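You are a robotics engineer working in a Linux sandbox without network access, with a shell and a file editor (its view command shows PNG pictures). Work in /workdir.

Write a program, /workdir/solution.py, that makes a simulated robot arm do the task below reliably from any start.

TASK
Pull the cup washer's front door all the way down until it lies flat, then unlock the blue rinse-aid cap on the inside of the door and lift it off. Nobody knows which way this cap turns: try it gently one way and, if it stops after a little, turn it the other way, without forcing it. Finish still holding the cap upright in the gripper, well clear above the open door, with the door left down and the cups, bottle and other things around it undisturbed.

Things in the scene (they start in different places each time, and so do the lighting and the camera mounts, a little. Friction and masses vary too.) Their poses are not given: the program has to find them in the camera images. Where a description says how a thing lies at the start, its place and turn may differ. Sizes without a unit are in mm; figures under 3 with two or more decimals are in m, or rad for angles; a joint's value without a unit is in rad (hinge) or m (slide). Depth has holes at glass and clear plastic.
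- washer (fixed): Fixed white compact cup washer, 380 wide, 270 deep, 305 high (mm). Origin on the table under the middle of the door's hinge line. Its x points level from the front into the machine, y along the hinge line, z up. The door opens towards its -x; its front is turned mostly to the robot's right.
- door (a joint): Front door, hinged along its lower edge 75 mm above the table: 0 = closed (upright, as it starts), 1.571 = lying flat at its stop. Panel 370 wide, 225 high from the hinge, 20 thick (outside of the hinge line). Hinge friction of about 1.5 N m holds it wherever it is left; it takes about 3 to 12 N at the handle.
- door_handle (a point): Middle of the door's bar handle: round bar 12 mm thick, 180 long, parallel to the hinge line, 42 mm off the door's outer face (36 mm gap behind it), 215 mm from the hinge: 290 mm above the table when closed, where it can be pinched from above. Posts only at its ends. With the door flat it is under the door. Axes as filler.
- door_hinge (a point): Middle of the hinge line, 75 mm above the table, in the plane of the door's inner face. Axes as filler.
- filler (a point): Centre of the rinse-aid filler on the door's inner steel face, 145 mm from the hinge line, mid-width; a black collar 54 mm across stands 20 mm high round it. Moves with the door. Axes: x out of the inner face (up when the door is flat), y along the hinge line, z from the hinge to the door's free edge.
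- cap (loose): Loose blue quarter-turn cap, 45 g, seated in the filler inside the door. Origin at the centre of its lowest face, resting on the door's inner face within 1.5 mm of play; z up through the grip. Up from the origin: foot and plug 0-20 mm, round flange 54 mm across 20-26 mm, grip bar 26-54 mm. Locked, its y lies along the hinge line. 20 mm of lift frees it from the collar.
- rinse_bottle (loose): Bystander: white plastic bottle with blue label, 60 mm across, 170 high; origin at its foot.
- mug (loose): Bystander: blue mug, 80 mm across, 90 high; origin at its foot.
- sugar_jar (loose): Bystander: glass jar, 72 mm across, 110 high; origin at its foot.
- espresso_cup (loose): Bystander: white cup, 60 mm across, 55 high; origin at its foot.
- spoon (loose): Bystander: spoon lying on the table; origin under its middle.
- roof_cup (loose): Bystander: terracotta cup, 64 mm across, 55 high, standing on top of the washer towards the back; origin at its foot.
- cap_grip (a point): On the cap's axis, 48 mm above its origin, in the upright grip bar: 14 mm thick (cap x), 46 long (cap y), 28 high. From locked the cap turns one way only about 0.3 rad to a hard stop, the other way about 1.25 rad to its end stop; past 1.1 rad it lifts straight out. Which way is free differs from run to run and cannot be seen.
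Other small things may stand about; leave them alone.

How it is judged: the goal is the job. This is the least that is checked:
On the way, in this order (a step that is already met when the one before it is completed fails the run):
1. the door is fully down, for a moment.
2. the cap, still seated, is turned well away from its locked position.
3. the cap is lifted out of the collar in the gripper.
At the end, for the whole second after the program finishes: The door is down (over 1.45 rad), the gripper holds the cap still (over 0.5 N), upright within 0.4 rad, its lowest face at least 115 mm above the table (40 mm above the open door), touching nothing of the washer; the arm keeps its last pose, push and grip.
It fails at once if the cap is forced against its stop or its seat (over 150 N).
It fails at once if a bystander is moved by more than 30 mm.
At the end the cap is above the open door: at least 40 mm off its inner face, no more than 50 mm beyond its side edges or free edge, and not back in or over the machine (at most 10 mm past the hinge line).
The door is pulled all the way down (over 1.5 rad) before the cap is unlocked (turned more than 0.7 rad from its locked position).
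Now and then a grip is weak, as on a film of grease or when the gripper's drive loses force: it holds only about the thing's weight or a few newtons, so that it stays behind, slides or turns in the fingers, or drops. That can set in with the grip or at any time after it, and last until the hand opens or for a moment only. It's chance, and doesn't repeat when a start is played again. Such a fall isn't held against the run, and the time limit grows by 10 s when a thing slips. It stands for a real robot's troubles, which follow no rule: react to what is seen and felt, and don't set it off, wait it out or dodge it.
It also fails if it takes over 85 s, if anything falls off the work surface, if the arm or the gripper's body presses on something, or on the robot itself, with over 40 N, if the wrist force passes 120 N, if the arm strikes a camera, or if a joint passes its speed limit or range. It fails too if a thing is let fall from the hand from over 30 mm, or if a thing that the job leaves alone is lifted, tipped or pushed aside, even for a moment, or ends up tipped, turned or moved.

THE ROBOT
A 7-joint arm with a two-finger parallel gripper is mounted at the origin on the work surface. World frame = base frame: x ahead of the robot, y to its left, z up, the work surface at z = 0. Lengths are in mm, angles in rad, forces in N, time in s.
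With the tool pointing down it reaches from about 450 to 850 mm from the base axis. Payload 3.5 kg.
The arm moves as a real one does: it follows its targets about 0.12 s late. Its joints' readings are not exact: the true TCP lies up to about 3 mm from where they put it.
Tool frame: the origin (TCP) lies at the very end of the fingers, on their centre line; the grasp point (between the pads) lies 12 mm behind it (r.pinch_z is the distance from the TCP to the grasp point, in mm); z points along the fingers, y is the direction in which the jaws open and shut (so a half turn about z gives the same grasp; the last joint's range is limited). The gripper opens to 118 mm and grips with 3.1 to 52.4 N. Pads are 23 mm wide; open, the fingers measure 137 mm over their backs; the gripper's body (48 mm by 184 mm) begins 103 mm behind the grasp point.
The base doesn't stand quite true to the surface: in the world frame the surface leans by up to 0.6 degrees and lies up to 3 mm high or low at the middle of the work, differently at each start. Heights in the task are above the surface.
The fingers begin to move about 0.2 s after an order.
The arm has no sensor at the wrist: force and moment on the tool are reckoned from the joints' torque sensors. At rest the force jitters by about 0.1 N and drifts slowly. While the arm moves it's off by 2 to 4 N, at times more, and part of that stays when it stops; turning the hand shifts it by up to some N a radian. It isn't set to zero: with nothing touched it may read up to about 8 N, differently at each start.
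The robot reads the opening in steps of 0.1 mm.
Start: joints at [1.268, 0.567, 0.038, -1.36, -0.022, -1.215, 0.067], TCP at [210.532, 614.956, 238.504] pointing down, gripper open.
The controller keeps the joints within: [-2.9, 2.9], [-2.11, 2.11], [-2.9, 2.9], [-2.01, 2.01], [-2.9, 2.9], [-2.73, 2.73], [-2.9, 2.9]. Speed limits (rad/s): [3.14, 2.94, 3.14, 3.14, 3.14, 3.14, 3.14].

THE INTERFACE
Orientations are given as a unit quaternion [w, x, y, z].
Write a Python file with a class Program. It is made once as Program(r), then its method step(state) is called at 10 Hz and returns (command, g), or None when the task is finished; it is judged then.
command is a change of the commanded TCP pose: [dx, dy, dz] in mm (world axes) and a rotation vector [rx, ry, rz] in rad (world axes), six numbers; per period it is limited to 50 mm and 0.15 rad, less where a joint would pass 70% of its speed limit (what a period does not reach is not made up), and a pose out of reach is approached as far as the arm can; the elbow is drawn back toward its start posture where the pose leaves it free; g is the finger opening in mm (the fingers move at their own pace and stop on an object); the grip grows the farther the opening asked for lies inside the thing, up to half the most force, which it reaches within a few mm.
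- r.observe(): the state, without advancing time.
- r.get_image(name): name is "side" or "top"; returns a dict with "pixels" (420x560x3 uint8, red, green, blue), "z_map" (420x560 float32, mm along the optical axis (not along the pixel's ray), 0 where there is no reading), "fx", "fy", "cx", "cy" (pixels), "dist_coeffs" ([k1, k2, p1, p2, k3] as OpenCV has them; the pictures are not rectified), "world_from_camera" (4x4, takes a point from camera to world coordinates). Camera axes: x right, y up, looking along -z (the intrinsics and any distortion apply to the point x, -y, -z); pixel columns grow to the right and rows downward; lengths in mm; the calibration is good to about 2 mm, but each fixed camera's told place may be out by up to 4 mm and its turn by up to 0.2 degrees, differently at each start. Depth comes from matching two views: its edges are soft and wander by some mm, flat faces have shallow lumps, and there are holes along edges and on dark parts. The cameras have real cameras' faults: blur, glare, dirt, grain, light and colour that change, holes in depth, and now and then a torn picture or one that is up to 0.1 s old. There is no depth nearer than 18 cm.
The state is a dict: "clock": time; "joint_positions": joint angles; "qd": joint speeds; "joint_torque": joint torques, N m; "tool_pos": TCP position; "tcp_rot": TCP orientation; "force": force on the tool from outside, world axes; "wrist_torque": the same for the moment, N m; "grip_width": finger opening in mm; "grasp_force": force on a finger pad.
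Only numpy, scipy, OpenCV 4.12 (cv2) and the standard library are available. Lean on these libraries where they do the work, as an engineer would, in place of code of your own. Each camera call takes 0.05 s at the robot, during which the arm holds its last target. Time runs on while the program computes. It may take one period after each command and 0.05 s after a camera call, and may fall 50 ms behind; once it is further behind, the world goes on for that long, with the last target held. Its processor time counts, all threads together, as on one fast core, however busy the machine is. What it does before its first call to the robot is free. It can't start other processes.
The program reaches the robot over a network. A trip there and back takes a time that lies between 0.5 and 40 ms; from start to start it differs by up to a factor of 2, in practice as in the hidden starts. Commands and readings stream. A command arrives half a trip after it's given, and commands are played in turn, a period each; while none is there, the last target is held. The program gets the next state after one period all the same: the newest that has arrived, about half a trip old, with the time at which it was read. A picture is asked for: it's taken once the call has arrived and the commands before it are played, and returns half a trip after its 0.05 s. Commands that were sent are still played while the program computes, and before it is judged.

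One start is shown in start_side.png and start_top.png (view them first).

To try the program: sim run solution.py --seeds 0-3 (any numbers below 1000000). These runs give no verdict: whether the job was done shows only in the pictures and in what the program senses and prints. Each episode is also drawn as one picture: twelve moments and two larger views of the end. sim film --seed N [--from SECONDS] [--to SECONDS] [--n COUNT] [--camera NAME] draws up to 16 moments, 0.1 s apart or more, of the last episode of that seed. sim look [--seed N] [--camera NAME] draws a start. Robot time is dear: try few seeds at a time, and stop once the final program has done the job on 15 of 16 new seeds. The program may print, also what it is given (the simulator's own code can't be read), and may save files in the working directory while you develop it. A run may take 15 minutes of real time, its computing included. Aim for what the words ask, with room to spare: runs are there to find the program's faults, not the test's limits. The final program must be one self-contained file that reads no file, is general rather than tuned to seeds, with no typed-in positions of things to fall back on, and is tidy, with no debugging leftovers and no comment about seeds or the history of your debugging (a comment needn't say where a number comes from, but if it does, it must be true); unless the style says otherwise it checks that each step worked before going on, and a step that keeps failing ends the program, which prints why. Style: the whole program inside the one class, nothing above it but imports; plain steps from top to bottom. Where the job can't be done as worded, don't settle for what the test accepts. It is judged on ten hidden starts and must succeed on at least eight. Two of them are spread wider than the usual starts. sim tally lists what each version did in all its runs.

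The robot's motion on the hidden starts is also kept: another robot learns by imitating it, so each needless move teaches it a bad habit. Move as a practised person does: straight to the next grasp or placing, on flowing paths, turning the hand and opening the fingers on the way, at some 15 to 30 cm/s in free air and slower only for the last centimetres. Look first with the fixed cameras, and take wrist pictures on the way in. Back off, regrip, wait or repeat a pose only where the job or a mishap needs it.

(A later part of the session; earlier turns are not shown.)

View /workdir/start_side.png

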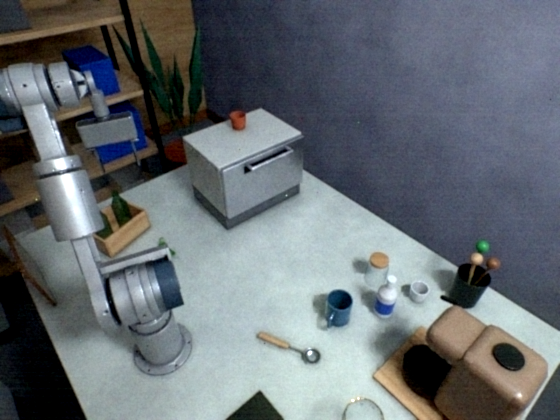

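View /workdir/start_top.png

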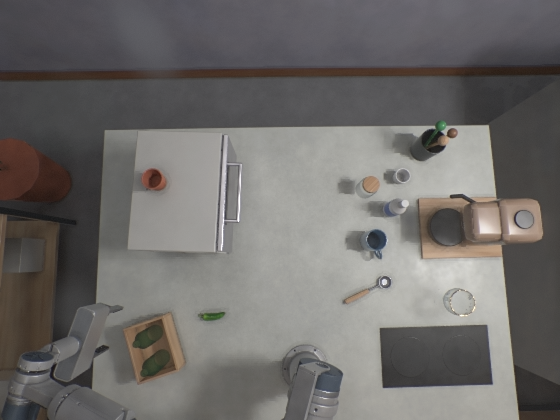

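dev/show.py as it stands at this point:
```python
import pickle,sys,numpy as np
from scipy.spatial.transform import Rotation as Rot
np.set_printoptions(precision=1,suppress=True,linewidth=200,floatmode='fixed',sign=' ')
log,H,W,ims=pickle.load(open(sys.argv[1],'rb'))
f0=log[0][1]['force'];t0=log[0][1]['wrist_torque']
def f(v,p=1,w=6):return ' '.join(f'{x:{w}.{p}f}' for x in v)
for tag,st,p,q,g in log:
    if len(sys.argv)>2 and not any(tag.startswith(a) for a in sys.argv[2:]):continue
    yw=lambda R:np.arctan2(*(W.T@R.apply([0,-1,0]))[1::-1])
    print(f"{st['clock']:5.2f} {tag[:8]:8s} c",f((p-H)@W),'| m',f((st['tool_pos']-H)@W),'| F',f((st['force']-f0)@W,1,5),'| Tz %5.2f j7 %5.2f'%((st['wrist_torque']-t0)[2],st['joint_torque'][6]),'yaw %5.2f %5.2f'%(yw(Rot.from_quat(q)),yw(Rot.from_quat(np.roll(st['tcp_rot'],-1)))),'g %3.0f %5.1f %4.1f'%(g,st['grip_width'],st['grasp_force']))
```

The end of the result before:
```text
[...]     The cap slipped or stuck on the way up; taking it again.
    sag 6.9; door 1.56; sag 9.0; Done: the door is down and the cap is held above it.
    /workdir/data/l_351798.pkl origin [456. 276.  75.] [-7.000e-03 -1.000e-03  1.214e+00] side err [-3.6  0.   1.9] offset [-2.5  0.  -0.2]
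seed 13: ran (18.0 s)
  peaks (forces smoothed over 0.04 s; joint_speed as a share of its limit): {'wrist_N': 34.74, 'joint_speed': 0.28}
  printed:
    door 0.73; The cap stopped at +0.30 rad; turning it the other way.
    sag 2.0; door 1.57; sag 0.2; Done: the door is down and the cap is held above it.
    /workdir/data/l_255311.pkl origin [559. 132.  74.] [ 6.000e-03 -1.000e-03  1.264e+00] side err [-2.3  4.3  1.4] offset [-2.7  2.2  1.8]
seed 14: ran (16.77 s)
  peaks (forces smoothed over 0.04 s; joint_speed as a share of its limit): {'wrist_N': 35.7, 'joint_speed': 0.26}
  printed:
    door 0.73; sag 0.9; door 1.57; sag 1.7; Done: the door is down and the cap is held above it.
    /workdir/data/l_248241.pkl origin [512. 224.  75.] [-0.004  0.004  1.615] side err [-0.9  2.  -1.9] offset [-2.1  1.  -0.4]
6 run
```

```bash
cd /workdir; python3 dev/show.py data/l_351798.pkl turn unl lift give take end| cut -c1-150
```

```bash
cd /workdir; python3 -c "
import pickle,numpy as np
np.set_printoptions(precision=2,suppress=True,linewidth=200)
log=pickle.load(open('data/l_285317.pkl','rb'))[0]
for t,st,p,*_ in log[:120:2]: print(t,round(st['clock'],1),st['joint_positions'],st['qd'],st['tool_pos'].round(),p.round())
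"; ls pics
```

```text
 9.08 take_.gl c -202.5    0.0    3.2 | m -202.0   -0.3   -0.2 | F   7.7   2.8  26.0 | Tz  1.62 j7  0.22 yaw  0.00 -0.00 g   0   0.5 12.4
 9.18 take_.gl c -202.5   -0.0   11.7 | m -202.1   -0.3   -0.2 | F  10.7   0.6  27.4 | Tz  1.58 j7  0.11 yaw  0.00 -0.00 g   0   0.5 12.9
 9.28 take_.gl c -202.5   -0.0   25.3 | m -202.0    1.4    1.0 | F   2.8   1.7   1.5 | Tz  1.51 j7  0.93 yaw  0.00 -0.00 g   0   0.5  0.0
 9.38 take_.gl c -202.5   -0.0   42.3 | m -205.0    4.2    6.5 | F   0.9   2.0  -0.7 | Tz  1.36 j7  0.83 yaw  0.00 -0.01 g   0   0.5  0.0
 9.48 take_.gl c -199.9    0.0   57.0 | m -204.4    2.8   19.1 | F  -0.0   1.6  -0.8 | Tz  1.30 j7  0.78 yaw  0.00 -0.00 g   0   0.5  0.0
 9.58 take_.gl c -192.6    0.0   67.4 | m -203.1    1.2   36.2 | F   1.0   2.3   0.0 | Tz  1.50 j7  0.93 yaw  0.00 -0.00 g  38   0.5  0.0
 9.68 take_.gl c -180.3   -0.0   73.4 | m -200.5    0.3   52.6 | F   1.3   2.0   0.3 | Tz  1.46 j7  0.90 yaw  0.00 -0.00 g  38   0.5  0.0
 9.78 take_.gl c -165.9    0.0   74.9 | m -194.3   -0.0   64.8 | F  -0.3   2.6   0.6 | Tz  1.48 j7  0.94 yaw  0.00 -0.00 g  38   0.5  0.0
 9.88 take_.gl c -155.0    0.0   73.3 | m -183.5   -0.1   72.9 | F  -0.8   1.6  -0.8 | Tz  1.25 j7  0.73 yaw  0.00 -0.00 g  38   9.8  0.0
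 9.98 take_.gl c -149.1   -0.0   68.7 | m -169.9   -0.1   77.4 | F   2.9   3.0   0.3 | Tz  1.70 j7  1.09 yaw  0.00 -0.00 g  38  30.6  0.0
10.08 take_.gl c -147.5    0.0   61.7 | m -159.9   -0.4   77.3 | F   2.2   2.4  -1.0 | Tz  1.51 j7  0.93 yaw  0.00  0.00 g  38  37.1  0.0
10.18 take_.gl c -147.5   -0.0   53.7 | m -153.6   -1.3   74.1 | F   2.3   0.8  -0.3 | Tz  1.31 j7  0.66 yaw  0.00 -0.00 g  38  37.9  0.0
10.28 take_.gl c -147.5    0.0   45.7 | m -148.2    0.9   66.9 | F   2.7   2.2  -2.0 | Tz  1.49 j7  0.46 yaw  0.00  0.00 g  38  38.0  0.0
10.38 take_.gl c -147.5    0.0   39.1 | m -143.5   -0.5   59.2 | F   1.8   0.7   1.6 | Tz  1.23 j7 -0.19 yaw  0.00  0.01 g  38  38.0  0.0
10.48 take_.gl c -147.5    0.0   34.8 | m -144.0   -0.2   50.6 | F   1.1   2.0  -0.3 | Tz  1.41 j7  0.01 yaw  0.00  0.01 g  38  38.0  0.0
10.58 take_.gl c -147.5    0.0   33.0 | m -145.4    0.0   42.9 | F   1.1   1.5   0.2 | Tz  1.34 j7 -0.07 yaw  0.00  0.00 g  38  38.0  0.0
10.68 take_.gl c -147.5    0.0   32.8 | m -146.3   -0.0   37.5 | F   1.8   1.8   0.7 | Tz  1.45 j7  0.07 yaw  0.00  0.00 g  38  38.0  0.0
11.18 unloc.tu c -147.4   -0.1   32.8 | m -147.1   -0.2   33.7 | F  -1.1   1.8   3.7 | Tz  1.32 j7 -0.08 yaw  0.08 -0.00 g   0  13.9 26.2
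11.28 unloc.tu c -147.3   -0.1   32.9 | m -147.1   -0.3   33.6 | F  -0.8   3.9  12.8 | Tz  1.39 j7 -0.20 yaw  0.16  0.01 g   0  13.9 26.2
11.38 unloc.tu c -147.3   -0.5   33.5 | m -147.3   -1.4   33.5 | F   1.1   5.8  32.3 | Tz  1.20 j7 -0.37 yaw  0.24  0.06 g   0  13.9 26.2
11.48 unloc.tu c -147.2   -0.8   34.0 | m -146.8   -1.4   33.5 | F   0.1   5.1  26.6 | Tz  1.15 j7 -0.38 yaw  0.27  0.13 g   0  13.9 26.2
11.58 unloc.tu c -147.0   -1.0   34.3 | m -146.5   -1.4   33.5 | F   2.4   4.2  19.0 | Tz  1.29 j7 -0.24 yaw  0.29  0.20 g   0  13.9 26.2
11.68 unloc.tu c -146.7   -1.1   34.5 | m -146.1   -1.3   33.6 | F   2.9   3.4  12.6 | Tz  1.12 j7 -0.37 yaw  0.32  0.25 g   0  13.9 26.2
11.78 unloc.tu c -146.5   -1.2   34.7 | m -146.0   -1.4   33.6 | F   3.3   4.2  14.1 | Tz  0.87 j7 -0.64 yaw  0.35  0.28 g   0  13.9 26.3
11.88 unloc.tu c -146.3   -1.2   34.8 | m -146.0   -1.4   33.6 | F   1.9   4.2  11.5 | Tz  0.51 j7 -1.02 yaw  0.22  0.30 g   0  14.0 26.6
11.98 unloc.tu c -146.2   -1.3   34.8 | m -145.8   -1.4   33.6 | F   1.1   2.5   6.7 | Tz  0.44 j7  0.08 yaw  0.14  0.32 g   0  14.1 26.7
12.08 unloc.tu c -146.2   -1.3   34.8 | m -146.1   -1.4   33.6 | F   2.7   3.4  10.3 | Tz  1.24 j7  0.79 yaw  0.06  0.26 g   0  13.9 26.1
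12.18 unloc.tu c -146.5   -1.3   35.2 | m -147.4   -1.2   33.5 | F   6.4   3.3  20.9 | Tz  1.08 j7  0.57 yaw -0.02  0.17 g   0  13.9 26.1
12.28 unloc.tu c -146.9   -1.2   35.5 | m -147.8   -1.0   33.5 | F   8.6   3.8  20.5 | Tz  1.29 j7  0.84 yaw -0.10  0.09 g   0  13.9 26.1
12.38 unloc.tu c -147.2   -1.1   35.8 | m -148.0   -0.8   33.5 | F   7.5   4.7  17.2 | Tz  1.52 j7  1.09 yaw -0.18  0.01 g   0  13.9 26.1
12.48 unloc.tu c -147.5   -1.0   36.0 | m -148.2   -0.7   33.6 | F   9.4   3.1  14.6 | Tz  1.56 j7  1.10 yaw -0.26 -0.07 g   0  13.9 26.1
12.58 unloc.tu c -147.8   -0.9   36.1 | m -148.4   -0.7   33.6 | F  10.2   3.4  11.6 | Tz  1.86 j7  1.36 yaw -0.28 -0.15 g   0  13.9 26.1
12.68 unloc.tu c -148.0   -0.8   36.2 | m -148.5   -0.6   33.6 | F  12.4   3.9  11.1 | Tz  2.16 j7  1.65 yaw -0.15 -0.23 g   0  13.9 26.1
12.78 unloc.tu c -148.2   -0.8   36.4 | m -148.6   -0.7   33.5 | F  14.8   4.9  15.8 | Tz  2.10 j7  0.43 yaw -0.07 -0.26 g   0  13.9 26.2
12.88 unloc.tu c -148.3   -0.6   36.4 | m -148.5   -0.3   33.6 | F  10.8   4.9   4.5 | Tz  1.95 j7  0.32 yaw  0.01 -0.20 g   0  13.9 26.1
12.98 unloc.tu c -148.3   -0.6   36.4 | m -148.2   -0.5   33.9 | F   5.8   2.7  -0.7 | Tz  1.78 j7  0.21 yaw  0.09 -0.11 g   0  13.9 26.1
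13.08 unloc.tu c -148.1   -0.7   36.4 | m -147.7   -1.0   34.5 | F   2.1   2.8  -0.7 | Tz  1.66 j7  0.08 yaw  0.17 -0.02 g   0  13.9 26.1
13.18 unloc.tu c -147.8   -0.8   36.4 | m -147.1   -0.9   34.7 | F   2.8   2.6  -0.6 | Tz  1.52 j7 -0.04 yaw  0.25  0.06 g   0  13.9 26.1
13.28 unloc.tu c -147.6   -0.7   36.4 | m -147.1   -0.7   34.6 | F   2.5   3.7  -0.4 | Tz  1.64 j7  0.15 yaw  0.28  0.14 g   0  13.9 26.1
13.38 unloc.tu c -147.3   -0.7   36.4 | m -146.7   -0.6   34.6 | F   2.9   2.6  -0.8 | Tz  1.29 j7 -0.16 yaw  0.31  0.22 g   0  13.9 26.1
13.48 unloc.tu c -146.9   -0.7   36.4 | m -146.0   -0.5   34.8 | F   1.7   3.3  -0.5 | Tz  1.21 j7 -0.27 yaw  0.33  0.26 g   0  13.9 26.1
13.58 unloc.tu c -146.7   -0.6   36.4 | m -146.1   -0.5   35.1 | F   3.0   3.2  -0.1 | Tz  0.80 j7 -0.72 yaw  0.21  0.29 g   0  14.0 26.3
13.68 unloc.tu c -146.5   -0.5   36.2 | m -146.0   -0.3   35.7 | F   1.4   2.1  -9.3 | Tz  0.67 j7  0.36 yaw  0.13  0.31 g   0  14.0 26.4
13.78 unloc.tu c -146.4   -0.5   36.2 | m -146.3   -0.5   35.7 | F   3.7   2.4  -2.6 | Tz  1.28 j7  0.86 yaw  0.05  0.25 g   0  13.9 26.1
13.88 unloc.tu c -146.9   -0.6   36.2 | m -147.8   -0.6   35.5 | F   5.6   2.8   1.2 | Tz  1.24 j7  0.78 yaw -0.03  0.16 g   0  13.9 26.1
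13.98 unloc.tu c -147.2   -0.5   36.2 | m -148.1   -0.3   35.0 | F   9.1  -0.1   1.0 | Tz  1.28 j7  0.82 yaw -0.11  0.08 g   0  13.9 26.1
14.08 unloc.tu c -147.6   -0.4   36.2 | m -148.3   -0.2   34.6 | F  11.1  -0.6   0.5 | Tz  1.48 j7  1.05 yaw -0.19 -0.00 g   0  13.9 26.2
14.18 unloc.tu c -147.8   -0.4   36.2 | m -148.4   -0.3   34.7 | F  10.3   0.0   0.9 | Tz  1.62 j7  1.15 yaw -0.27 -0.08 g   0  13.9 26.2
14.28 unloc.tu c -148.1   -0.3   36.2 | m -148.6   -0.3   34.7 | F  12.7  -0.8   0.3 | Tz  1.78 j7  1.32 yaw -0.30 -0.16 g   0  13.9 26.2
14.38 unloc.tu c -148.3   -0.3   36.2 | m -148.7   -0.3   34.7 | F  13.7  -1.4   0.9 | Tz  1.72 j7  1.17 yaw -0.32 -0.24 g   0  13.9 26.2
14.48 unloc.tu c -148.4   -0.3   36.2 | m -148.8   -0.3   34.5 | F  12.4  -1.7   1.1 | Tz  1.56 j7  1.02 yaw -0.35 -0.28 g   0  13.9 26.2
14.58 unloc.tu c -148.6   -0.3   36.2 | m -148.9   -0.3   34.5 | F  13.1  -1.0  -1.1 | Tz  1.82 j7  1.19 yaw -0.38 -0.31 g   0  13.9 26.2
14.68 unloc.tu c -148.7   -0.3   36.2 | m -148.9   -0.3   34.6 | F  14.3  -1.6  -0.6 | Tz  1.88 j7  1.32 yaw -0.40 -0.34 g   0  13.9 26.2
14.78 unloc.tu c -148.8   -0.3   36.2 | m -149.0   -0.2   34.6 | F  14.7  -3.0   0.2 | Tz  1.70 j7  1.13 yaw -0.43 -0.37 g   0  13.9 26.2
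14.88 unloc.tu c -148.8   -0.2   36.2 | m -149.1   -0.2   34.6 | F  15.3  -2.9   0.8 | Tz  1.77 j7  1.13 yaw -0.46 -0.40 g   0  13.9 26.2
14.98 unloc.tu c -148.9   -0.3   36.2 | m -149.1   -0.3   34.6 | F  13.8  -2.7   0.1 | Tz  1.76 j7  1.18 yaw -0.48 -0.42 g   0  13.9 26.2
15.08 unloc.tu c -149.0   -0.3   36.2 | m -149.1   -0.3   34.7 | F  13.0  -2.9  -0.3 | Tz  1.57 j7  0.97 yaw -0.56 -0.45 g   0  13.9 26.2
15.18 unloc.tu c -149.0   -0.2   36.2 | m -149.1   -0.2   34.7 | F  12.9  -1.3  -1.9 | Tz  1.88 j7  1.46 yaw -0.64 -0.48 g   0  13.9 26.2
15.28 unloc.tu c -149.1   -0.2   36.2 | m -149.2   -0.1   34.8 | F  12.3  -1.9  -1.0 | Tz  1.78 j7  1.29 yaw -0.72 -0.54 g   0  13.9 26.2
15.38 unloc.tu c -149.1   -0.2   36.2 | m -149.3   -0.2   34.8 | F  14.5  -2.0  -0.3 | Tz  2.05 j7  1.65 yaw -0.80 -0.62 g   0  13.9 26.2
15.48 unloc.tu c -149.2   -0.2   36.2 | m -149.4   -0.1   34.6 | F  16.3  -2.5   0.4 | Tz  2.31 j7  1.82 yaw -0.88 -0.70 g   0  13.9 26.2
15.58 unloc.tu c -149.3   -0.1   36.2 | m -149.5    0.1   34.6 | F  15.7  -1.1  -0.1 | Tz  2.46 j7  1.97 yaw -0.96 -0.78 g   0  13.9 26.2
15.68 unloc.tu c -149.4   -0.0   36.2 | m -149.5    0.2   34.6 | F  15.8  -1.6   0.6 | Tz  2.58 j7  2.12 yaw -1.04 -0.86 g   0  13.9 26.2
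15.78 unloc.tu c -149.4    0.1   36.2 | m -149.6    0.3   34.6 | F  13.3  -1.3  -1.0 | Tz  2.29 j7  1.87 yaw -1.12 -0.94 g   0  13.9 26.2
15.88 unloc.tu c -149.5    0.2   36.2 | m -149.6    0.5   34.6 | F  12.3  -1.7  -2.5 | Tz  2.22 j7  1.73 yaw -1.20 -1.02 g   0  13.9 26.2
15.98 unloc.tu c -149.5    0.4   36.2 | m -149.6    0.7   34.7 | F  12.2  -2.0  -1.0 | Tz  2.34 j7  1.87 yaw -1.23 -1.10 g   0  13.9 26.2
16.08 unloc.tu c -149.6    0.5   36.2 | m -149.7    0.8   34.7 | F  11.7  -3.0   0.4 | Tz  2.24 j7  1.72 yaw -1.24 -1.17 g   0  13.9 26.2
16.18 lift_.gl c -149.6    0.5   37.3 | m -149.7    0.9   34.6 | F  12.1  -4.0   1.0 | Tz  2.32 j7  1.73 yaw -1.24 -1.21 g   0  13.9 26.2
16.28 lift_.gl c -149.6    0.5   40.0 | m -149.7    1.0   34.6 | F  11.4  -5.7  -0.6 | Tz  2.31 j7  1.67 yaw -1.24 -1.23 g   0  13.9 26.2
16.38 lift_.gl c -149.6    0.5   44.4 | m -149.7    1.1   35.0 | F  11.7  -6.0  -2.1 | Tz  2.22 j7  1.61 yaw -1.24 -1.24 g   0  13.9 26.2
16.48 lift_.gl c -149.6    0.6   50.5 | m -149.5    1.0   36.3 | F   7.7  -2.6  -1.6 | Tz  2.35 j7  1.82 yaw -1.24 -1.24 g   0  13.9 26.1
16.58 lift_.gl c -149.6    0.6   58.3 | m -149.7    1.0   38.8 | F  10.0  -3.1  -3.4 | Tz  2.27 j7  1.64 yaw -1.24 -1.24 g   0  13.9 26.1
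16.68 lift_.gl c -149.6    0.6   68.4 | m -150.2    1.4   43.6 | F  10.0  -0.5  -1.7 | Tz  2.25 j7  1.61 yaw -1.24 -1.25 g   0  13.9 26.2
16.78 lift_.gl c -149.6    0.6   80.4 | m -150.3    1.4   50.7 | F  11.2  -1.6  -0.5 | Tz  2.54 j7  1.97 yaw -1.24 -1.25 g   0  13.9 26.2
16.88 lift_.gl c -149.6    0.6   91.4 | m -153.6    1.2   60.6 | F   0.4   0.6  -1.0 | Tz  2.24 j7  1.64 yaw -1.24 -1.25 g   0  13.9 26.2
16.98 lift_.gl c -149.6    0.6   98.7 | m -152.7    0.6   73.6 | F   0.8   0.3  -1.5 | Tz  2.12 j7  1.52 yaw -1.24 -1.25 g   0  13.9 26.2
17.08 lift_.gl c -149.6    0.6  102.2 | m -151.3    0.1   86.5 | F   1.3   0.3  -1.7 | Tz  2.20 j7  1.61 yaw -1.24 -1.24 g   0  13.9 26.2
17.18 lift_.gl c -149.6    0.6  102.8 | m -150.3    0.2   96.0 | F   0.4  -0.2  -2.2 | Tz  2.01 j7  1.46 yaw -1.24 -1.24 g   0  13.9 26.2
17.28 lift_.ho c -149.6    0.6  102.8 | m -149.8    0.4  101.4 | F  -0.2   0.2  -2.8 | Tz  1.93 j7  1.31 yaw -1.24 -1.24 g   0  13.9 26.2
17.38 lift_.ho c -149.6    0.6  102.8 | m -150.2    1.1  105.0 | F   1.4   0.8  -0.9 | Tz  2.27 j7  1.64 yaw -1.24 -1.24 g   0  13.9 26.2
17.48 lift_.ho c -149.6    0.6  102.8 | m -150.3    0.9  105.3 | F   1.2   0.7  -1.7 | Tz  2.21 j7  1.61 yaw -1.24 -1.24 g   0  13.9 26.2
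17.58 lift_.ho c -149.6    0.6  102.8 | m -149.8    1.0  104.3 | F   0.8   0.0  -1.1 | Tz  2.11 j7  1.57 yaw -1.24 -1.24 g   0  13.9 26.2
17.90 lift_.ho c -149.6    0.6  102.8 | m -149.4    0.5  103.8 | F   0.6   0.5  -1.1 | Tz  2.07 j7  1.47 yaw -1.24 -1.24 g   0  13.9 26.2
18.07 give_.gl c -149.2    0.5  101.3 | m -149.2    0.5  103.5 | F   1.2   0.9  -0.7 | Tz  2.18 j7  1.61 yaw -1.24 -1.24 g   0  13.9 26.2
18.18 give_.gl c -149.3    0.5   95.8 | m -149.3    0.2  103.6 | F   0.9   0.8  -0.6 | Tz  2.15 j7  1.57 yaw -1.24 -1.24 g   0  13.9 26.2
18.27 give_.gl c -149.3    0.6   87.0 | m -148.4   -0.2  102.7 | F   1.7   1.6  -0.4 | Tz  2.30 j7  1.70 yaw -1.24 -1.24 g   0  13.9 26.2
18.38 give_.gl c -149.5    0.6   76.2 | m -146.7   -1.7   99.4 | F   1.5  -0.4   1.5 | Tz  2.19 j7  1.57 yaw -1.24 -1.23 g   0  13.9 26.2
18.48 give_.gl c -149.5    0.6   67.2 | m -147.7   -0.1   92.0 | F   1.4   0.7  -0.0 | Tz  2.29 j7  0.81 yaw -1.24 -1.23 g   0  13.9 26.2
18.57 give_.gl c -149.6    0.6   60.6 | m -146.7    1.3   82.7 | F  -0.1   0.2   0.4 | Tz  1.93 j7  0.52 yaw -1.24 -1.23 g   0  13.9 26.2
18.68 give_.gl c -149.6    0.6   56.2 | m -147.1    1.4   72.8 | F   0.4  -1.7  -0.3 | Tz  2.05 j7  0.61 yaw -1.24 -1.23 g   0  13.9 26.2
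18.77 give_.gl c -149.6    0.6   53.2 | m -148.1    1.2   64.5 | F   1.9  -1.0  -0.1 | Tz  2.32 j7  0.90 yaw -1.24 -1.24 g   0  13.9 26.2
18.88 give_.gl c -149.6    0.6   50.2 | m -148.9    0.8   58.8 | F   2.0  -0.2   0.7 | Tz  2.34 j7  0.95 yaw -1.24 -1.24 g   0  13.9 26.2
18.98 give_.gl c -149.6    0.6   47.2 | m -149.2    0.6   55.2 | F   2.1  -1.0   1.6 | Tz  2.35 j7  0.88 yaw -1.24 -1.24 g   0  13.9 26.2
19.07 give_.gl c -149.6    0.6   44.2 | m -149.3    0.4   52.2 | F   1.4  -0.6   0.8 | Tz  2.24 j7  0.80 yaw -1.24 -1.24 g   0  13.9 26.2
19.18 give_.gl c -149.6    0.6   41.2 | m -149.3    0.5   49.1 | F   3.5  -0.4   0.8 | Tz  2.60 j7  1.13 yaw -1.24 -1.24 g   0  13.9 26.2
19.27 give_.gl c -149.6    0.6   38.7 | m -149.3    0.5   46.0 | F   3.4   0.4   1.3 | Tz  2.60 j7  1.15 yaw -1.24 -1.24 g   0  13.9 26.2
19.38 give_.gl c -149.6    0.6   37.1 | m -149.3    0.5   43.0 | F   3.6  -0.1   1.0 | Tz  2.63 j7  1.18 yaw -1.24 -1.24 g   0  13.9 26.2
19.48 give_.gl c -149.6    0.6   36.3 | m -149.3    0.5   40.3 | F   3.5  -0.5   0.6 | Tz  2.62 j7  1.18 yaw -1.24 -1.24 g   0  13.9 26.2
19.57 give_.gl c -149.6    0.6   36.2 | m -149.4    0.6   38.4 | F   2.9   0.7  -0.0 | Tz  2.51 j7  1.06 yaw -1.24 -1.24 g   0  13.9 26.2
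19.68 give_.ho c -149.6    0.6   36.2 | m -149.4    0.6   37.3 | F   3.3   0.1   0.1 | Tz  2.57 j7  1.19 yaw -1.24 -1.24 g  38  13.9 26.2
19.77 give_.ho c -149.6    0.6   36.2 | m -149.3    0.5   37.0 | F   3.1  -0.3   0.2 | Tz  2.54 j7  1.15 yaw -1.24 -1.24 g  38  13.9 26.2
19.88 give_.ho c -149.6    0.6   36.2 | m -149.3    0.5   37.0 | F   3.1  -0.2   0.1 | Tz  2.54 j7  1.16 yaw -1.24 -1.24 g  38  13.9 26.2
19.98 take_.gl c -149.6    0.6   36.2 | m -149.3    0.5   37.0 | F   3.1  -0.1   0.6 | Tz  2.54 j7  1.05 yaw -1.24 -1.24 g  38  23.3  0.0
20.07 take_.gl c -149.6    0.6   36.2 | m -149.3    0.5   37.0 | F   3.1  -0.1   0.7 | Tz  2.55 j7  1.10 yaw -1.24 -1.24 g  38  35.9  0.0
20.18 take_.gl c -149.6    0.6   36.2 | m -149.3    0.5   37.0 | F   3.2  -0.0   0.7 | Tz  2.55 j7  1.12 yaw -1.24 -1.24 g  38  37.7  0.0
20.27 take_.gl c -149.6    0.6   36.2 | m -149.3    0.5   37.0 | F   3.2  -0.1   0.8 | Tz  2.55 j7  1.12 yaw -1.24 -1.24 g  38  38.0  0.0
20.77 lift_.gl c -149.6    0.6   37.3 | m -149.3    0.5   37.0 | F   3.2  -0.1   0.8 | Tz  2.57 j7  1.10 yaw -1.24 -1.24 g   0  13.9 26.2
20.88 lift_.gl c -149.6    0.6   40.0 | m -149.3    0.5   37.0 | F   3.2  -0.2   0.8 | Tz  2.56 j7  1.12 yaw -1.24 -1.24 g   0  13.9 26.2
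20.98 give_.gl c -149.4    0.5   36.8 | m -149.3    0.5   37.0 | F   3.0  -0.2   0.5 | Tz  2.55 j7  1.54 yaw -1.24 -1.24 g   0  14.0  6.2
21.07 give_.gl c -149.4    0.5   36.6 | m -149.3    0.5   37.0 | F   3.0  -0.0   0.5 | Tz  2.52 j7  1.92 yaw -1.24 -1.24 g   0  14.0  1.5
21.18 give_.gl c -149.5    0.6   36.4 | m -149.3    0.5   37.0 | F   3.0  -0.1   0.5 | Tz  2.51 j7  1.79 yaw -1.24 -1.24 g   0  14.0  1.4
21.27 give_.gl c -149.5    0.6   36.2 | m -149.3    0.5   37.0 | F   3.0  -0.2   0.4 | Tz  2.52 j7  1.59 yaw -1.24 -1.24 g   0  14.0  1.4
21.38 give_.ho c -149.5    0.6   36.2 | m -149.3    0.5   37.0 | F   3.0  -0.1   0.4 | Tz  2.53 j7  1.38 yaw -1.24 -1.24 g  38  14.0  1.4
21.48 give_.ho c -149.5    0.6   36.2 | m -149.3    0.5   37.0 | F   3.0  -0.2   0.5 | Tz  2.52 j7  1.26 yaw -1.24 -1.24 g  38  14.0  1.4
21.57 give_.ho c -149.5    0.6   36.2 | m -149.3    0.5   37.0 | F   3.0  -0.2   0.5 | Tz  2.51 j7  1.16 yaw -1.24 -1.24 g  38  14.0  1.4
21.68 take_.gl c -149.5    0.6   36.2 | m -149.3    0.5   37.0 | F   3.0  -0.2   0.5 | Tz  2.50 j7  1.07 yaw -1.24 -1.24 g  38  23.4  0.0
21.77 take_.gl c -149.5    0.6   36.2 | m -149.3    0.5   37.0 | F   3.0  -0.1   0.4 | Tz  2.53 j7  1.04 yaw -1.24 -1.24 g  38  36.0  0.0
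21.88 take_.gl c -149.5    0.6   36.2 | m -149.3    0.5   37.0 | F   3.1  -0.1   0.3 | Tz  2.53 j7  1.16 yaw -1.24 -1.24 g  38  37.7  0.0
21.98 take_.gl c -149.5    0.6   36.2 | m -149.3    0.5   37.0 | F   3.1  -0.1   0.4 | Tz  2.54 j7  1.12 yaw -1.24 -1.24 g  38  38.0  0.0
22.48 lift_.gl c -149.5    0.6   37.3 | m -149.3    0.5   37.0 | F   3.1  -0.1   0.5 | Tz  2.54 j7  1.09 yaw -1.24 -1.24 g   0  13.9 26.2
22.57 lift_.gl c -149.5    0.6   40.0 | m -149.3    0.5   37.0 | F   2.9  -0.2   0.4 | Tz  2.52 j7  1.11 yaw -1.24 -1.24 g   0  13.9 26.2
22.68 lift_.gl c -149.5    0.6   44.4 | m -149.3    0.5   37.0 | F   3.0  -0.2   0.4 | Tz  2.51 j7  1.51 yaw -1.24 -1.24 g   0  13.9 26.2
22.77 lift_.gl c -149.5    0.6   50.5 | m -149.7    1.2   37.1 | F   6.3  -2.0  -1.4 | Tz  2.54 j7  1.92 yaw -1.24 -1.24 g   0  13.9 26.2
22.88 lift_.gl c -149.5    0.6   58.3 | m -149.8    1.0   40.5 | F   7.4  -0.5  -2.1 | Tz  2.40 j7  1.78 yaw -1.24 -1.24 g   0  13.9 26.2
22.98 lift_.gl c -149.5    0.6   68.4 | m -150.1    1.0   47.0 | F   5.9   0.4  -2.0 | Tz  2.22 j7  1.62 yaw -1.24 -1.24 g   0  13.9 26.2
23.07 lift_.gl c -149.5    0.5   80.4 | m -150.1    0.8   55.2 | F   3.7   1.0  -1.0 | Tz  2.01 j7  1.40 yaw -1.24 -1.24 g   0  13.9 26.2
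23.18 lift_.gl c -149.5    0.5   91.4 | m -151.2    0.6   65.4 | F   0.6   0.1  -1.6 | Tz  2.11 j7  1.53 yaw -1.24 -1.24 g   0  13.9 26.2
23.27 lift_.gl c -149.5    0.5   98.7 | m -150.4    0.4   77.0 | F  -0.3  -1.2  -0.3 | Tz  1.92 j7  1.31 yaw -1.24 -1.24 g   0  13.9 26.2
23.38 lift_.gl c -149.5    0.5  102.2 | m -149.9    0.3   88.4 | F   1.1   1.2   0.9 | Tz  2.17 j7  1.61 yaw -1.24 -1.24 g   0  13.9 26.2
23.48 lift_.gl c -149.5    0.5  102.8 | m -149.5    0.2   97.1 | F   1.0   0.2  -1.0 | Tz  2.16 j7  1.53 yaw -1.24 -1.24 g   0  13.9 26.2
23.57 lift_.ho c -149.5    0.5  102.8 | m -149.4    0.3  102.0 | F   1.6  -0.1  -0.7 | Tz  2.24 j7  1.63 yaw -1.24 -1.24 g   0  13.9 26.2
23.68 lift_.ho c -149.5    0.5  102.8 | m -150.2    0.5  104.9 | F   2.7  -0.7  -1.5 | Tz  2.48 j7  1.90 yaw -1.24 -1.24 g   0  13.9 26.2
23.77 lift_.ho c -149.5    0.5  102.8 | m -150.4    1.0  105.6 | F   3.1  -1.4  -2.2 | Tz  2.56 j7  1.94 yaw -1.24 -1.24 g   0  13.9 26.2
23.88 lift_.ho c -149.5    0.5  102.8 | m -149.7    0.8  104.6 | F   3.0  -1.0  -2.5 | Tz  2.52 j7  1.96 yaw -1.24 -1.24 g   0  13.9 26.2
24.19 lift_.ho c -149.5    0.5  102.8 | m -149.1    0.2  104.0 | F   3.2  -1.1  -2.5 | Tz  2.57 j7  1.94 yaw -1.24 -1.24 g   0  13.9 26.2
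24.38 end      c -149.5    0.5  102.8 | m -148.9    0.0  103.7 | F   3.1  -1.3  -2.1 | Tz  2.53 j7  1.92 yaw -1.24 -1.24 g   0  13.9 26.2
```

```text
pull_.gl 0.0 [ 1.27  0.57  0.04 -1.36 -0.02 -1.22  0.07] [-0. -0. -0. -0.  0. -0. -0.] [210. 615. 238.] [211. 613. 243.]
pull_.gl 0.3 [ 1.27  0.57  0.04 -1.36 -0.02 -1.22  0.07] [-0.   -0.04 -0.    0.03 -0.   -0.16  0.07] [210. 613. 238.] [219. 598. 274.]
pull_.gl 0.5 [ 1.26  0.53  0.03 -1.34 -0.02 -1.27  0.1 ] [-0.06 -0.27 -0.15  0.07  0.09 -0.3   0.27] [215. 602. 266.] [237. 564. 309.]
pull_.gl 0.7 [ 1.25  0.47 -0.01 -1.34  0.   -1.32  0.17] [-0.11 -0.3  -0.23 -0.    0.1  -0.21  0.43] [234. 573. 307.] [259. 524. 334.]
pull_.gl 0.9 [ 1.22  0.42 -0.06 -1.36  0.02 -1.36  0.26] [-0.13 -0.27 -0.25 -0.14  0.09 -0.13  0.47] [256. 536. 335.] [281. 482. 353.]
pull_.gl 1.1 [ 1.19  0.37 -0.11 -1.39  0.04 -1.38  0.36] [-0.16 -0.23 -0.25 -0.14  0.07 -0.1   0.47] [279. 493. 355.] [305. 438. 368.]
pull_.gl 1.3 [ 1.16  0.32 -0.16 -1.41  0.05 -1.4   0.45] [-0.2  -0.2  -0.24 -0.13  0.05 -0.08  0.46] [302. 450. 371.] [328. 394. 379.]
pull_.gl 1.5 [ 1.11  0.29 -0.21 -1.44  0.05 -1.41  0.54] [-0.23 -0.16 -0.23 -0.11  0.03 -0.06  0.45] [326. 406. 382.] [352. 350. 386.]
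pull_.gl 1.7 [ 1.06  0.26 -0.25 -1.46  0.06 -1.42  0.63] [-0.28 -0.11 -0.22 -0.09  0.03 -0.03  0.42] [350. 361. 390.] [376. 306. 389.]
pull_.gl 1.9 [ 1.    0.24 -0.3  -1.47  0.07 -1.42  0.71] [-0.31 -0.06 -0.2  -0.08  0.03  0.    0.38] [374. 316. 394.] [398. 264. 386.]
pull_.gl 2.1 [ 0.94  0.24 -0.33 -1.49  0.07 -1.42  0.78] [-0.32 -0.   -0.16 -0.1   0.04  0.07  0.32] [394. 273. 392.] [416. 231. 374.]
pull_.gl 2.3 [ 0.88  0.24 -0.36 -1.52  0.08 -1.39  0.84] [-0.28  0.01 -0.09 -0.19  0.04  0.22  0.22] [413. 238. 383.] [426. 212. 352.]
pull_.gl 2.5 [ 0.83  0.25 -0.37 -1.56  0.09 -1.34  0.87] [-0.18  0.09  0.   -0.25  0.03  0.3   0.09] [425. 215. 360.] [428. 207. 327.]
pull_.gl 2.7 [ 0.8   0.27 -0.37 -1.61  0.09 -1.28  0.88] [-0.09  0.06  0.07 -0.25  0.01  0.3   0.01] [429. 204. 333.] [428. 207. 304.]
pull_.gl 2.9 [ 0.79  0.28 -0.35 -1.66  0.09 -1.22  0.88] [-0.07  0.06  0.12 -0.21  0.    0.26 -0.  ] [429. 205. 310.] [428. 207. 287.]
pull_.gl 3.1 [ 0.78  0.29 -0.33 -1.69  0.09 -1.17  0.88] [-0.07  0.04  0.09 -0.14 -0.    0.17  0.  ] [429. 206. 291.] [428. 207. 280.]
pinch.ho 3.3 [ 0.76  0.29 -0.31 -1.71  0.09 -1.15  0.88] [-0.06  0.    0.08 -0.06  0.    0.07  0.03] [428. 208. 281.] [428. 207. 279.]
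pinch.ho 3.5 [ 0.75  0.29 -0.29 -1.72  0.09 -1.14  0.88] [-0.05 -0.    0.07 -0.01 -0.04  0.01  0.02] [428. 208. 278.] [428. 207. 279.]
pull_.gl 3.7 [ 0.74  0.29 -0.28 -1.72  0.08 -1.14  0.89] [-0.05 -0.02  0.07 -0.01 -0.03  0.01  0.04] [429. 209. 277.] [428. 206. 278.]
pull_.gl 3.9 [ 0.73  0.29 -0.27 -1.73  0.08 -1.14  0.89] [-0.06 -0.06  0.05 -0.09 -0.    0.07 -0.  ] [429. 209. 277.] [421. 191. 271.]
pull_.gl 4.1 [ 0.71  0.26 -0.27 -1.77  0.09 -1.1   0.86] [-0.15 -0.2  -0.   -0.34  0.09  0.31 -0.26] [423. 196. 272.] [410. 167. 259.]
pull_.gl 4.3 [ 0.68  0.22 -0.27 -1.85  0.11 -1.02  0.79] [-0.18 -0.18 -0.09 -0.42  0.18  0.38 -0.39] [413. 176. 262.] [399. 146. 243.]
pull_.gl 4.5 [ 0.64  0.19 -0.3  -1.93  0.16 -0.95  0.71] [-0.15 -0.1  -0.16 -0.38  0.27  0.38 -0.51] [402. 154. 247.] [390. 126. 224.]
pull_.gl 4.7 [ 0.66  0.19 -0.39 -2.    0.25 -0.87  0.57] [ 0.6   0.19 -1.13 -0.17  0.81  0.31 -1.08] [393. 135. 230.] [382. 109. 203.]
pull_.gl 4.9 [ 0.86  0.31 -0.76 -2.    0.53 -0.86  0.25] [ 0.97  0.99 -2.04 -0.01  1.82 -0.22 -2.03] [384. 116. 208.] [376.  98. 185.]
pull_.gl 5.1 [ 0.97  0.57 -1.13 -2.    0.91 -1.01 -0.18] [ 0.14  1.62 -1.77  0.    1.92 -1.34 -2.1 ] [378. 101. 187.] [375.  94. 179.]
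pull_.ho 5.3 [ 0.96  0.85 -1.4  -2.    1.16 -1.26 -0.46] [-0.09  0.6  -0.47 -0.    0.38 -0.56 -0.5 ] [376.  95. 176.] [375.  94. 179.]
press.gl 5.7 [ 0.96  0.88 -1.43 -2.01  1.18 -1.3  -0.49] [ 0.   -0.02 -0.04  0.    0.   -0.03 -0.  ] [373.  95. 179.] [373.  92. 191.]
press.gl 5.9 [ 0.96  0.87 -1.45 -2.    1.17 -1.32 -0.49] [ 0.03 -0.1  -0.18  0.1  -0.18 -0.14  0.11] [370.  92. 188.] [370.  86. 220.]
press.gl 6.1 [ 0.98  0.84 -1.5  -1.97  1.12 -1.36 -0.45] [ 0.15 -0.1  -0.3   0.24 -0.28 -0.25  0.27] [370.  86. 216.] [371.  88. 243.]
press.gl 6.3 [ 1.02  0.84 -1.55 -1.91  1.06 -1.41 -0.37] [ 0.28  0.2  -0.28  0.37 -0.3  -0.27  0.51] [370.  87. 244.] [378. 101. 255.]
press.gl 6.5 [ 1.08  0.91 -1.6  -1.82  1.01 -1.46 -0.26] [ 0.26  0.37 -0.11  0.42 -0.24 -0.22  0.57] [376.  98. 257.] [389. 124. 256.]
press.gl 6.7 [ 1.12  0.95 -1.59 -1.75  0.97 -1.48 -0.15] [ 0.18  0.04  0.18  0.26 -0.12 -0.    0.52] [387. 118. 262.] [398. 143. 243.]
press.gl 6.9 [ 1.15  0.95 -1.53 -1.73  0.95 -1.45 -0.07] [ 0.09 -0.12  0.39  0.   -0.1   0.33  0.29] [394. 139. 250.] [395. 137. 220.]
press.gl 7.1 [ 1.16  0.92 -1.45 -1.76  0.93 -1.36 -0.04] [-0.   -0.16  0.34 -0.28 -0.09  0.44 -0.  ] [397. 140. 231.] [387. 120. 197.]
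press.gl 7.3 [ 1.14  0.89 -1.4  -1.82  0.92 -1.28 -0.07] [-0.12 -0.07  0.23 -0.31  0.    0.36 -0.22] [390. 126. 208.] [380. 106. 172.]
press.gl 7.5 [ 1.12  0.89 -1.36 -1.88  0.93 -1.22 -0.12] [-0.16  0.    0.19 -0.28  0.14  0.3  -0.29] [382. 111. 184.] [375.  95. 144.]
press.gl 7.7 [ 1.08  0.9  -1.32 -1.93  0.97 -1.16 -0.18] [-0.18  0.09  0.24 -0.25  0.23  0.33 -0.31] [377.  99. 158.] [372.  88. 116.]
press.gl 7.9 [ 1.04  0.92 -1.26 -1.97  1.02 -1.09 -0.24] [-0.18  0.17  0.22 -0.19  0.28  0.23 -0.3 ] [373.  91. 125.] [370.  85.  95.]
press.gl 8.1 [ 1.02  0.98 -1.25 -2.    1.1  -1.09 -0.32] [-0.09  0.56 -0.27 -0.06  0.66 -0.41 -0.66] [371.  88. 100.] [370.  84.  84.]
press.gl 8.3 [ 1.    1.15 -1.38 -2.    1.24 -1.24 -0.46] [-0.1   0.83 -0.65 -0.    0.6  -0.84 -0.61] [370.  86.  86.] [370.  84.  81.]
press.gl 8.5 [ 0.98  1.29 -1.49 -2.    1.33 -1.38 -0.54] [-0.03  0.16 -0.08 -0.    0.11 -0.14 -0.11] [370.  82.  80.] [370.  84.  79.]
press.gl 8.7 [ 0.98  1.3  -1.5  -2.01  1.34 -1.39 -0.54] [-0.01  0.   -0.   -0.01  0.02 -0.01 -0.01] [370.  85.  79.] [370.  84.  76.]
press.gl 8.9 [ 0.98  1.3  -1.5  -2.01  1.34 -1.39 -0.55] [-0.01  0.    0.   -0.    0.02 -0.   -0.01] [371.  85.  79.] [370.  84.  74.]
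press.gl 9.1 [ 0.98  1.3  -1.5  -2.01  1.34 -1.39 -0.55] [-0.01  0.   -0.   -0.    0.02 -0.   -0.01] [372.  86.  79.] [370.  84.  72.]
press.gl 9.3 [ 0.98  1.3  -1.5  -2.01  1.35 -1.39 -0.55] [-0.01  0.04  0.01  0.    0.02 -0.   -0.01] [373.  85.  77.] [370.  84.  70.]
press.gl 9.5 [ 0.97  1.31 -1.49 -2.01  1.35 -1.39 -0.55] [-0.01  0.02  0.02 -0.    0.02 -0.01 -0.01] [372.  85.  74.] [370.  84.  68.]
take_.gl 9.7 [ 0.97  1.31 -1.49 -2.01  1.36 -1.39 -0.55] [ 0.    0.01 -0.    0.    0.01 -0.   -0.01] [372.  86.  71.] [370.  84.  75.]
take_.gl 9.9 [ 0.97  1.31 -1.49 -2.01  1.36 -1.39 -0.55] [-0.   -0.02 -0.02 -0.01 -0.06 -0.01  0.06] [372.  86.  71.] [370.  84.  97.]
take_.gl 10.1 [ 0.98  1.27 -1.5  -1.99  1.3  -1.4  -0.52] [ 0.07 -0.4  -0.03  0.12 -0.35  0.02  0.22] [369.  85.  90.] [371.  86. 128.]
take_.gl 10.3 [ 0.99  1.22 -1.54 -1.96  1.24 -1.41 -0.48] [ 0.11 -0.14 -0.25  0.21 -0.24 -0.21  0.24] [373.  86. 123.] [379. 104. 145.]
take_.gl 10.5 [ 1.02  1.21 -1.57 -1.92  1.22 -1.45 -0.41] [ 0.17 -0.   -0.09  0.25 -0.02 -0.18  0.36] [381. 101. 144.] [390. 127. 145.]
take_.gl 10.7 [ 1.06  1.2  -1.57 -1.87  1.21 -1.46 -0.33] [ 0.17 -0.09  0.21  0.14 -0.05  0.14  0.33] [391. 123. 149.] [394. 134. 133.]
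take_.gl 10.9 [ 1.07  1.2  -1.54 -1.86  1.22 -1.44 -0.31] [ 0.    0.07  0.11  0.    0.14  0.1  -0.  ] [396. 134. 141.] [394. 133. 117.]
take_.gl 11.1 [ 1.07  1.22 -1.51 -1.87  1.24 -1.42 -0.31] [ 0.    0.1   0.11 -0.1   0.12  0.1  -0.07] [398. 137. 124.] [394. 133. 106.]
take_.gl 11.3 [ 1.07  1.24 -1.5  -1.88  1.26 -1.41 -0.33] [-0.02  0.05  0.06 -0.04  0.06  0.05 -0.03] [397. 137. 111.] [394. 133. 104.]
pinch.ho 11.5 [ 1.07  1.24 -1.49 -1.89  1.27 -1.4  -0.33] [-0.01  0.    0.   -0.01  0.01  0.01 -0.  ] [397. 136. 107.] [394. 133. 104.]
pinch.ho 11.7 [ 1.07  1.24 -1.49 -1.89  1.27 -1.4  -0.33] [-0.  0. -0. -0.  0.  0. -0.] [397. 135. 107.] [394. 133. 104.]
unloc.tu 11.9 [ 1.07  1.24 -1.49 -1.89  1.27 -1.4  -0.34] [ 0.   -0.    0.01  0.   -0.    0.03 -0.27] [397. 135. 107.] [395. 134. 104.]
unloc.tu 12.1 [ 1.07  1.23 -1.48 -1.89  1.26 -1.38 -0.45] [ 0.   -0.12  0.12 -0.   -0.08  0.11 -0.69] [397. 135. 106.] [396. 134. 105.]
a.png
b.png
film_11_0.png
film_11_1.png
film_11_2.png
film_11_3.png
film_17_4.png
film_17_5.png
film_17_6.png
film_17_7.png
film_17_8.png
film_17_9.png
film_23_10.png
film_23_11.png
film_23_12.png
film_23_13.png
film_23_14.png
film_23_9.png
film_7_1.png
part_0_1.png
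part_1_1.png
```

View /workdir/pics/film_23_11.png

```bash
cd /workdir; cat > dev/kin.py <<'E'
import pickle,glob,numpy as np
from scipy.spatial.transform import Rotation as Rot
from scipy.optimize import least_squares
np.set_printoptions(precision=2,suppress=True,linewidth=200)
S=[l[1] for f in glob.glob('data/l_*') for l in pickle.load(open(f,'rb'))[0]]
q=np.array([s['joint_positions'] for s in S]);p=np.array([s['tool_pos'] for s in S]);z=Rot.from_quat([np.roll(s['tcp_rot'],-1) for s in S]).apply([0,0,1])
def res(x):
    d,a,b,L=x
    return np.linalg.norm(p-L*z-[0,0,d],axis=1)-np.sqrt(a*a+b*b+2*a*b*np.cos(q[:,3]))
f=least_squares(res,[300,450,400,350]);print(f.x,np.abs(f.fun).max())
d,a,b,L=f.x
for j in(1.8,1.85,1.9,1.95,2.0):
    D=np.sqrt(a*a+b*b+2*a*b*np.cos(j));print(j,D,[np.sqrt(D*D-(h+L-d)**2).round() for h in(75,108,180,280)])
for f in sorted(glob.glob('data/l_*')+glob.glob('data/drop/l_*')):
    log,H,W,_=pickle.load(open(f,'rb'))
    print(f,'cap r',np.hypot(*(H-145*W[:,0])[:2]).round(),'min j4',min(l[1]['joint_positions'][3] for l in log).round(2))
    T=[l[1] for l in log if l[0]=='unloc.tu']
    print(np.array([s['grasp_force'] for s in T[:26]]))
E
python3 dev/kin.py
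```

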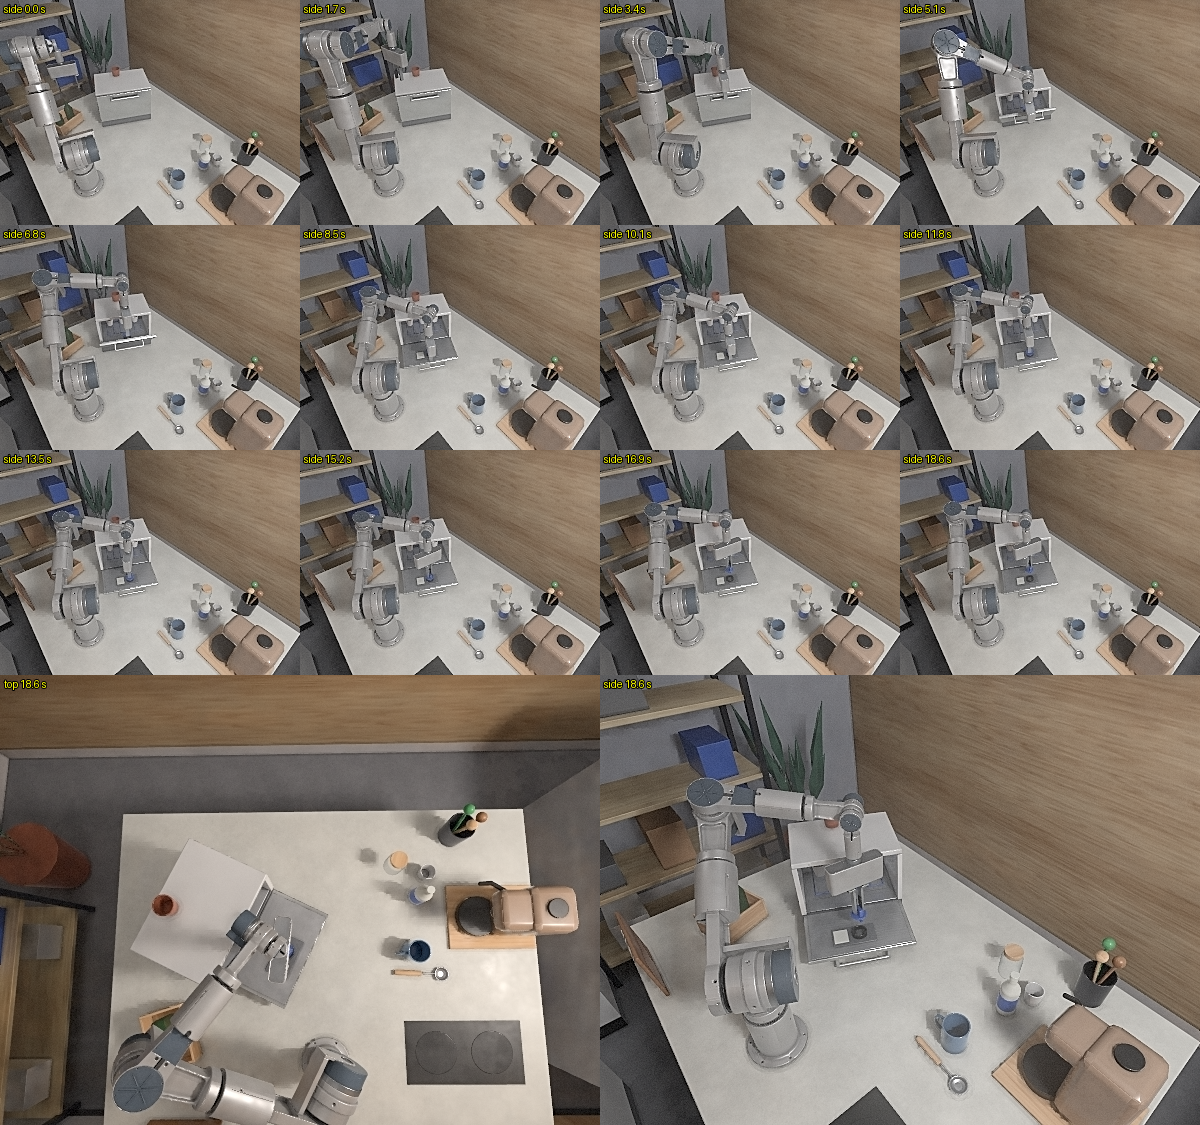

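```text
[434.68 625.09 625.04 874.05] 62.34220591870951
1.8 777.0925306236026 [np.float64(582.0), np.float64(552.0), np.float64(469.0), np.float64(294.0)]
1.85 752.3707635912272 [np.float64(549.0), np.float64(516.0), np.float64(427.0), np.float64(220.0)]
1.9 727.1787893287848 [np.float64(514.0), np.float64(479.0), np.float64(381.0), np.float64(106.0)]
1.95 701.5323520008501 [np.float64(477.0), np.float64(439.0), np.float64(329.0), np.float64(nan)]
2.0 675.4474797967396 [np.float64(438.0), np.float64(396.0), np.float64(269.0), np.float64(nan)]
data/drop/l_112656.pkl cap r 446.0 min j4 -2.0
[26.16  1.7   1.47  1.47  1.47  1.47  1.47  1.47  1.47  1.47  1.47  1.47  1.47  1.47  1.47  1.47  1.47  1.47  1.47  1.47  1.47  1.47  1.47  1.47  1.47]
data/drop/l_146000.pkl cap r 520.0 min j4 -1.91
[26.07 26.09 26.22 26.21 26.21 26.21 26.23 26.24 26.24 26.24 26.25 26.25 26.25 26.25 26.25 26.24 26.24 26.24 26.24 26.24 26.25 26.25 26.25 26.24 26.2  26.2 ]
data/drop/l_15894.pkl cap r 505.0 min j4 -1.94
[26.14 26.15 26.21 26.21 26.21 26.21 26.21 26.25 26.59 27.15 27.   25.55 26.06 26.04 26.11 26.17 26.17 26.17 26.17 26.17 26.17 26.17 26.17 26.17 26.17 26.17]
data/drop/l_55853.pkl cap r 636.0 min j4 -1.61
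[26.14 26.14 26.21 26.21 26.2  26.2  26.21 26.36 26.54 26.11 26.11 26.11 26.11 26.11 26.11 26.11 26.12 26.17 26.17 26.17 26.17 26.17 26.17 26.17 26.17 26.17]
data/drop/l_583578.pkl cap r 535.0 min j4 -1.88
[26.15 26.16 26.21 26.21 26.21 26.21 26.21 26.24 26.45 26.63 26.07 26.07 26.07 26.07 26.06 26.07 26.07 26.07 26.07 26.07 26.07 26.07 26.07 26.07 26.07 26.06]
data/drop/l_74765.pkl cap r 630.0 min j4 -1.6
[26.1  26.11 26.16 26.18 26.18 26.18 26.22 26.4  26.58 26.1  26.11 26.11 26.1  26.1  26.1  26.1  26.1  26.15 26.15 26.15 26.15 26.15 26.15 26.16 26.16 26.15]
data/l_146000.pkl cap r 520.0 min j4 -1.92
[26.08 26.1  26.12 26.12 26.11 26.12 26.12 26.12 26.12 26.12 26.12 26.12 26.12 26.12 26.11 26.11 26.11 26.11 26.11 26.12 26.11 26.12 26.12]
data/l_204112.pkl cap r 592.0 min j4 -1.75
[26.16 26.16 26.19 26.2  26.19 26.18 26.18 26.18 26.18 26.18 26.18 26.18 26.17 26.17 26.17 26.17 26.17 26.17 26.17 26.16 26.16 26.16 26.16]
data/l_248241.pkl cap r 525.0 min j4 -1.9
[26.12 26.13 26.22 26.21 26.2  26.2  26.19 26.19 26.19 26.19 26.19 26.19 26.19 26.19 26.19 26.19 26.19 26.19 26.19 26.19 26.19 26.19 26.19]
data/l_255311.pkl cap r 515.0 min j4 -1.93
[26.12 26.13 26.21 26.2  26.2  26.19 26.27 26.55 26.67 26.18 26.18 26.19 26.18 26.18 26.19 26.19 26.19 26.18 26.18 26.18 26.18 26.18 26.18 26.18 26.18 26.18]
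data/l_285317.pkl cap r 414.0 min j4 -2.01
[25.96 26.   26.23 26.28 26.31 26.36 26.36 26.54 26.96 26.86 26.01 25.96 25.95 25.95 25.95 25.94 25.94 25.93 25.92 25.92 25.92 25.92 25.94 25.89 26.1  26.15]
data/l_351798.pkl cap r 429.0 min j4 -2.01
[26.15 26.17 26.22 26.21 26.2  26.2  26.28 26.57 26.69 26.1  26.14 26.14 26.14 26.14 26.14 26.14 26.17 26.12 26.09 26.09 26.09 26.09 26.09 26.11 26.26 26.4 ]
/workdir/dev/kin.py:13: RuntimeWarning: invalid value encountered in sqrt
  D=np.sqrt(a*a+b*b+2*a*b*np.cos(j));print(j,D,[np.sqrt(D*D-(h+L-d)**2).round() for h in(75,108,180,280)])
```

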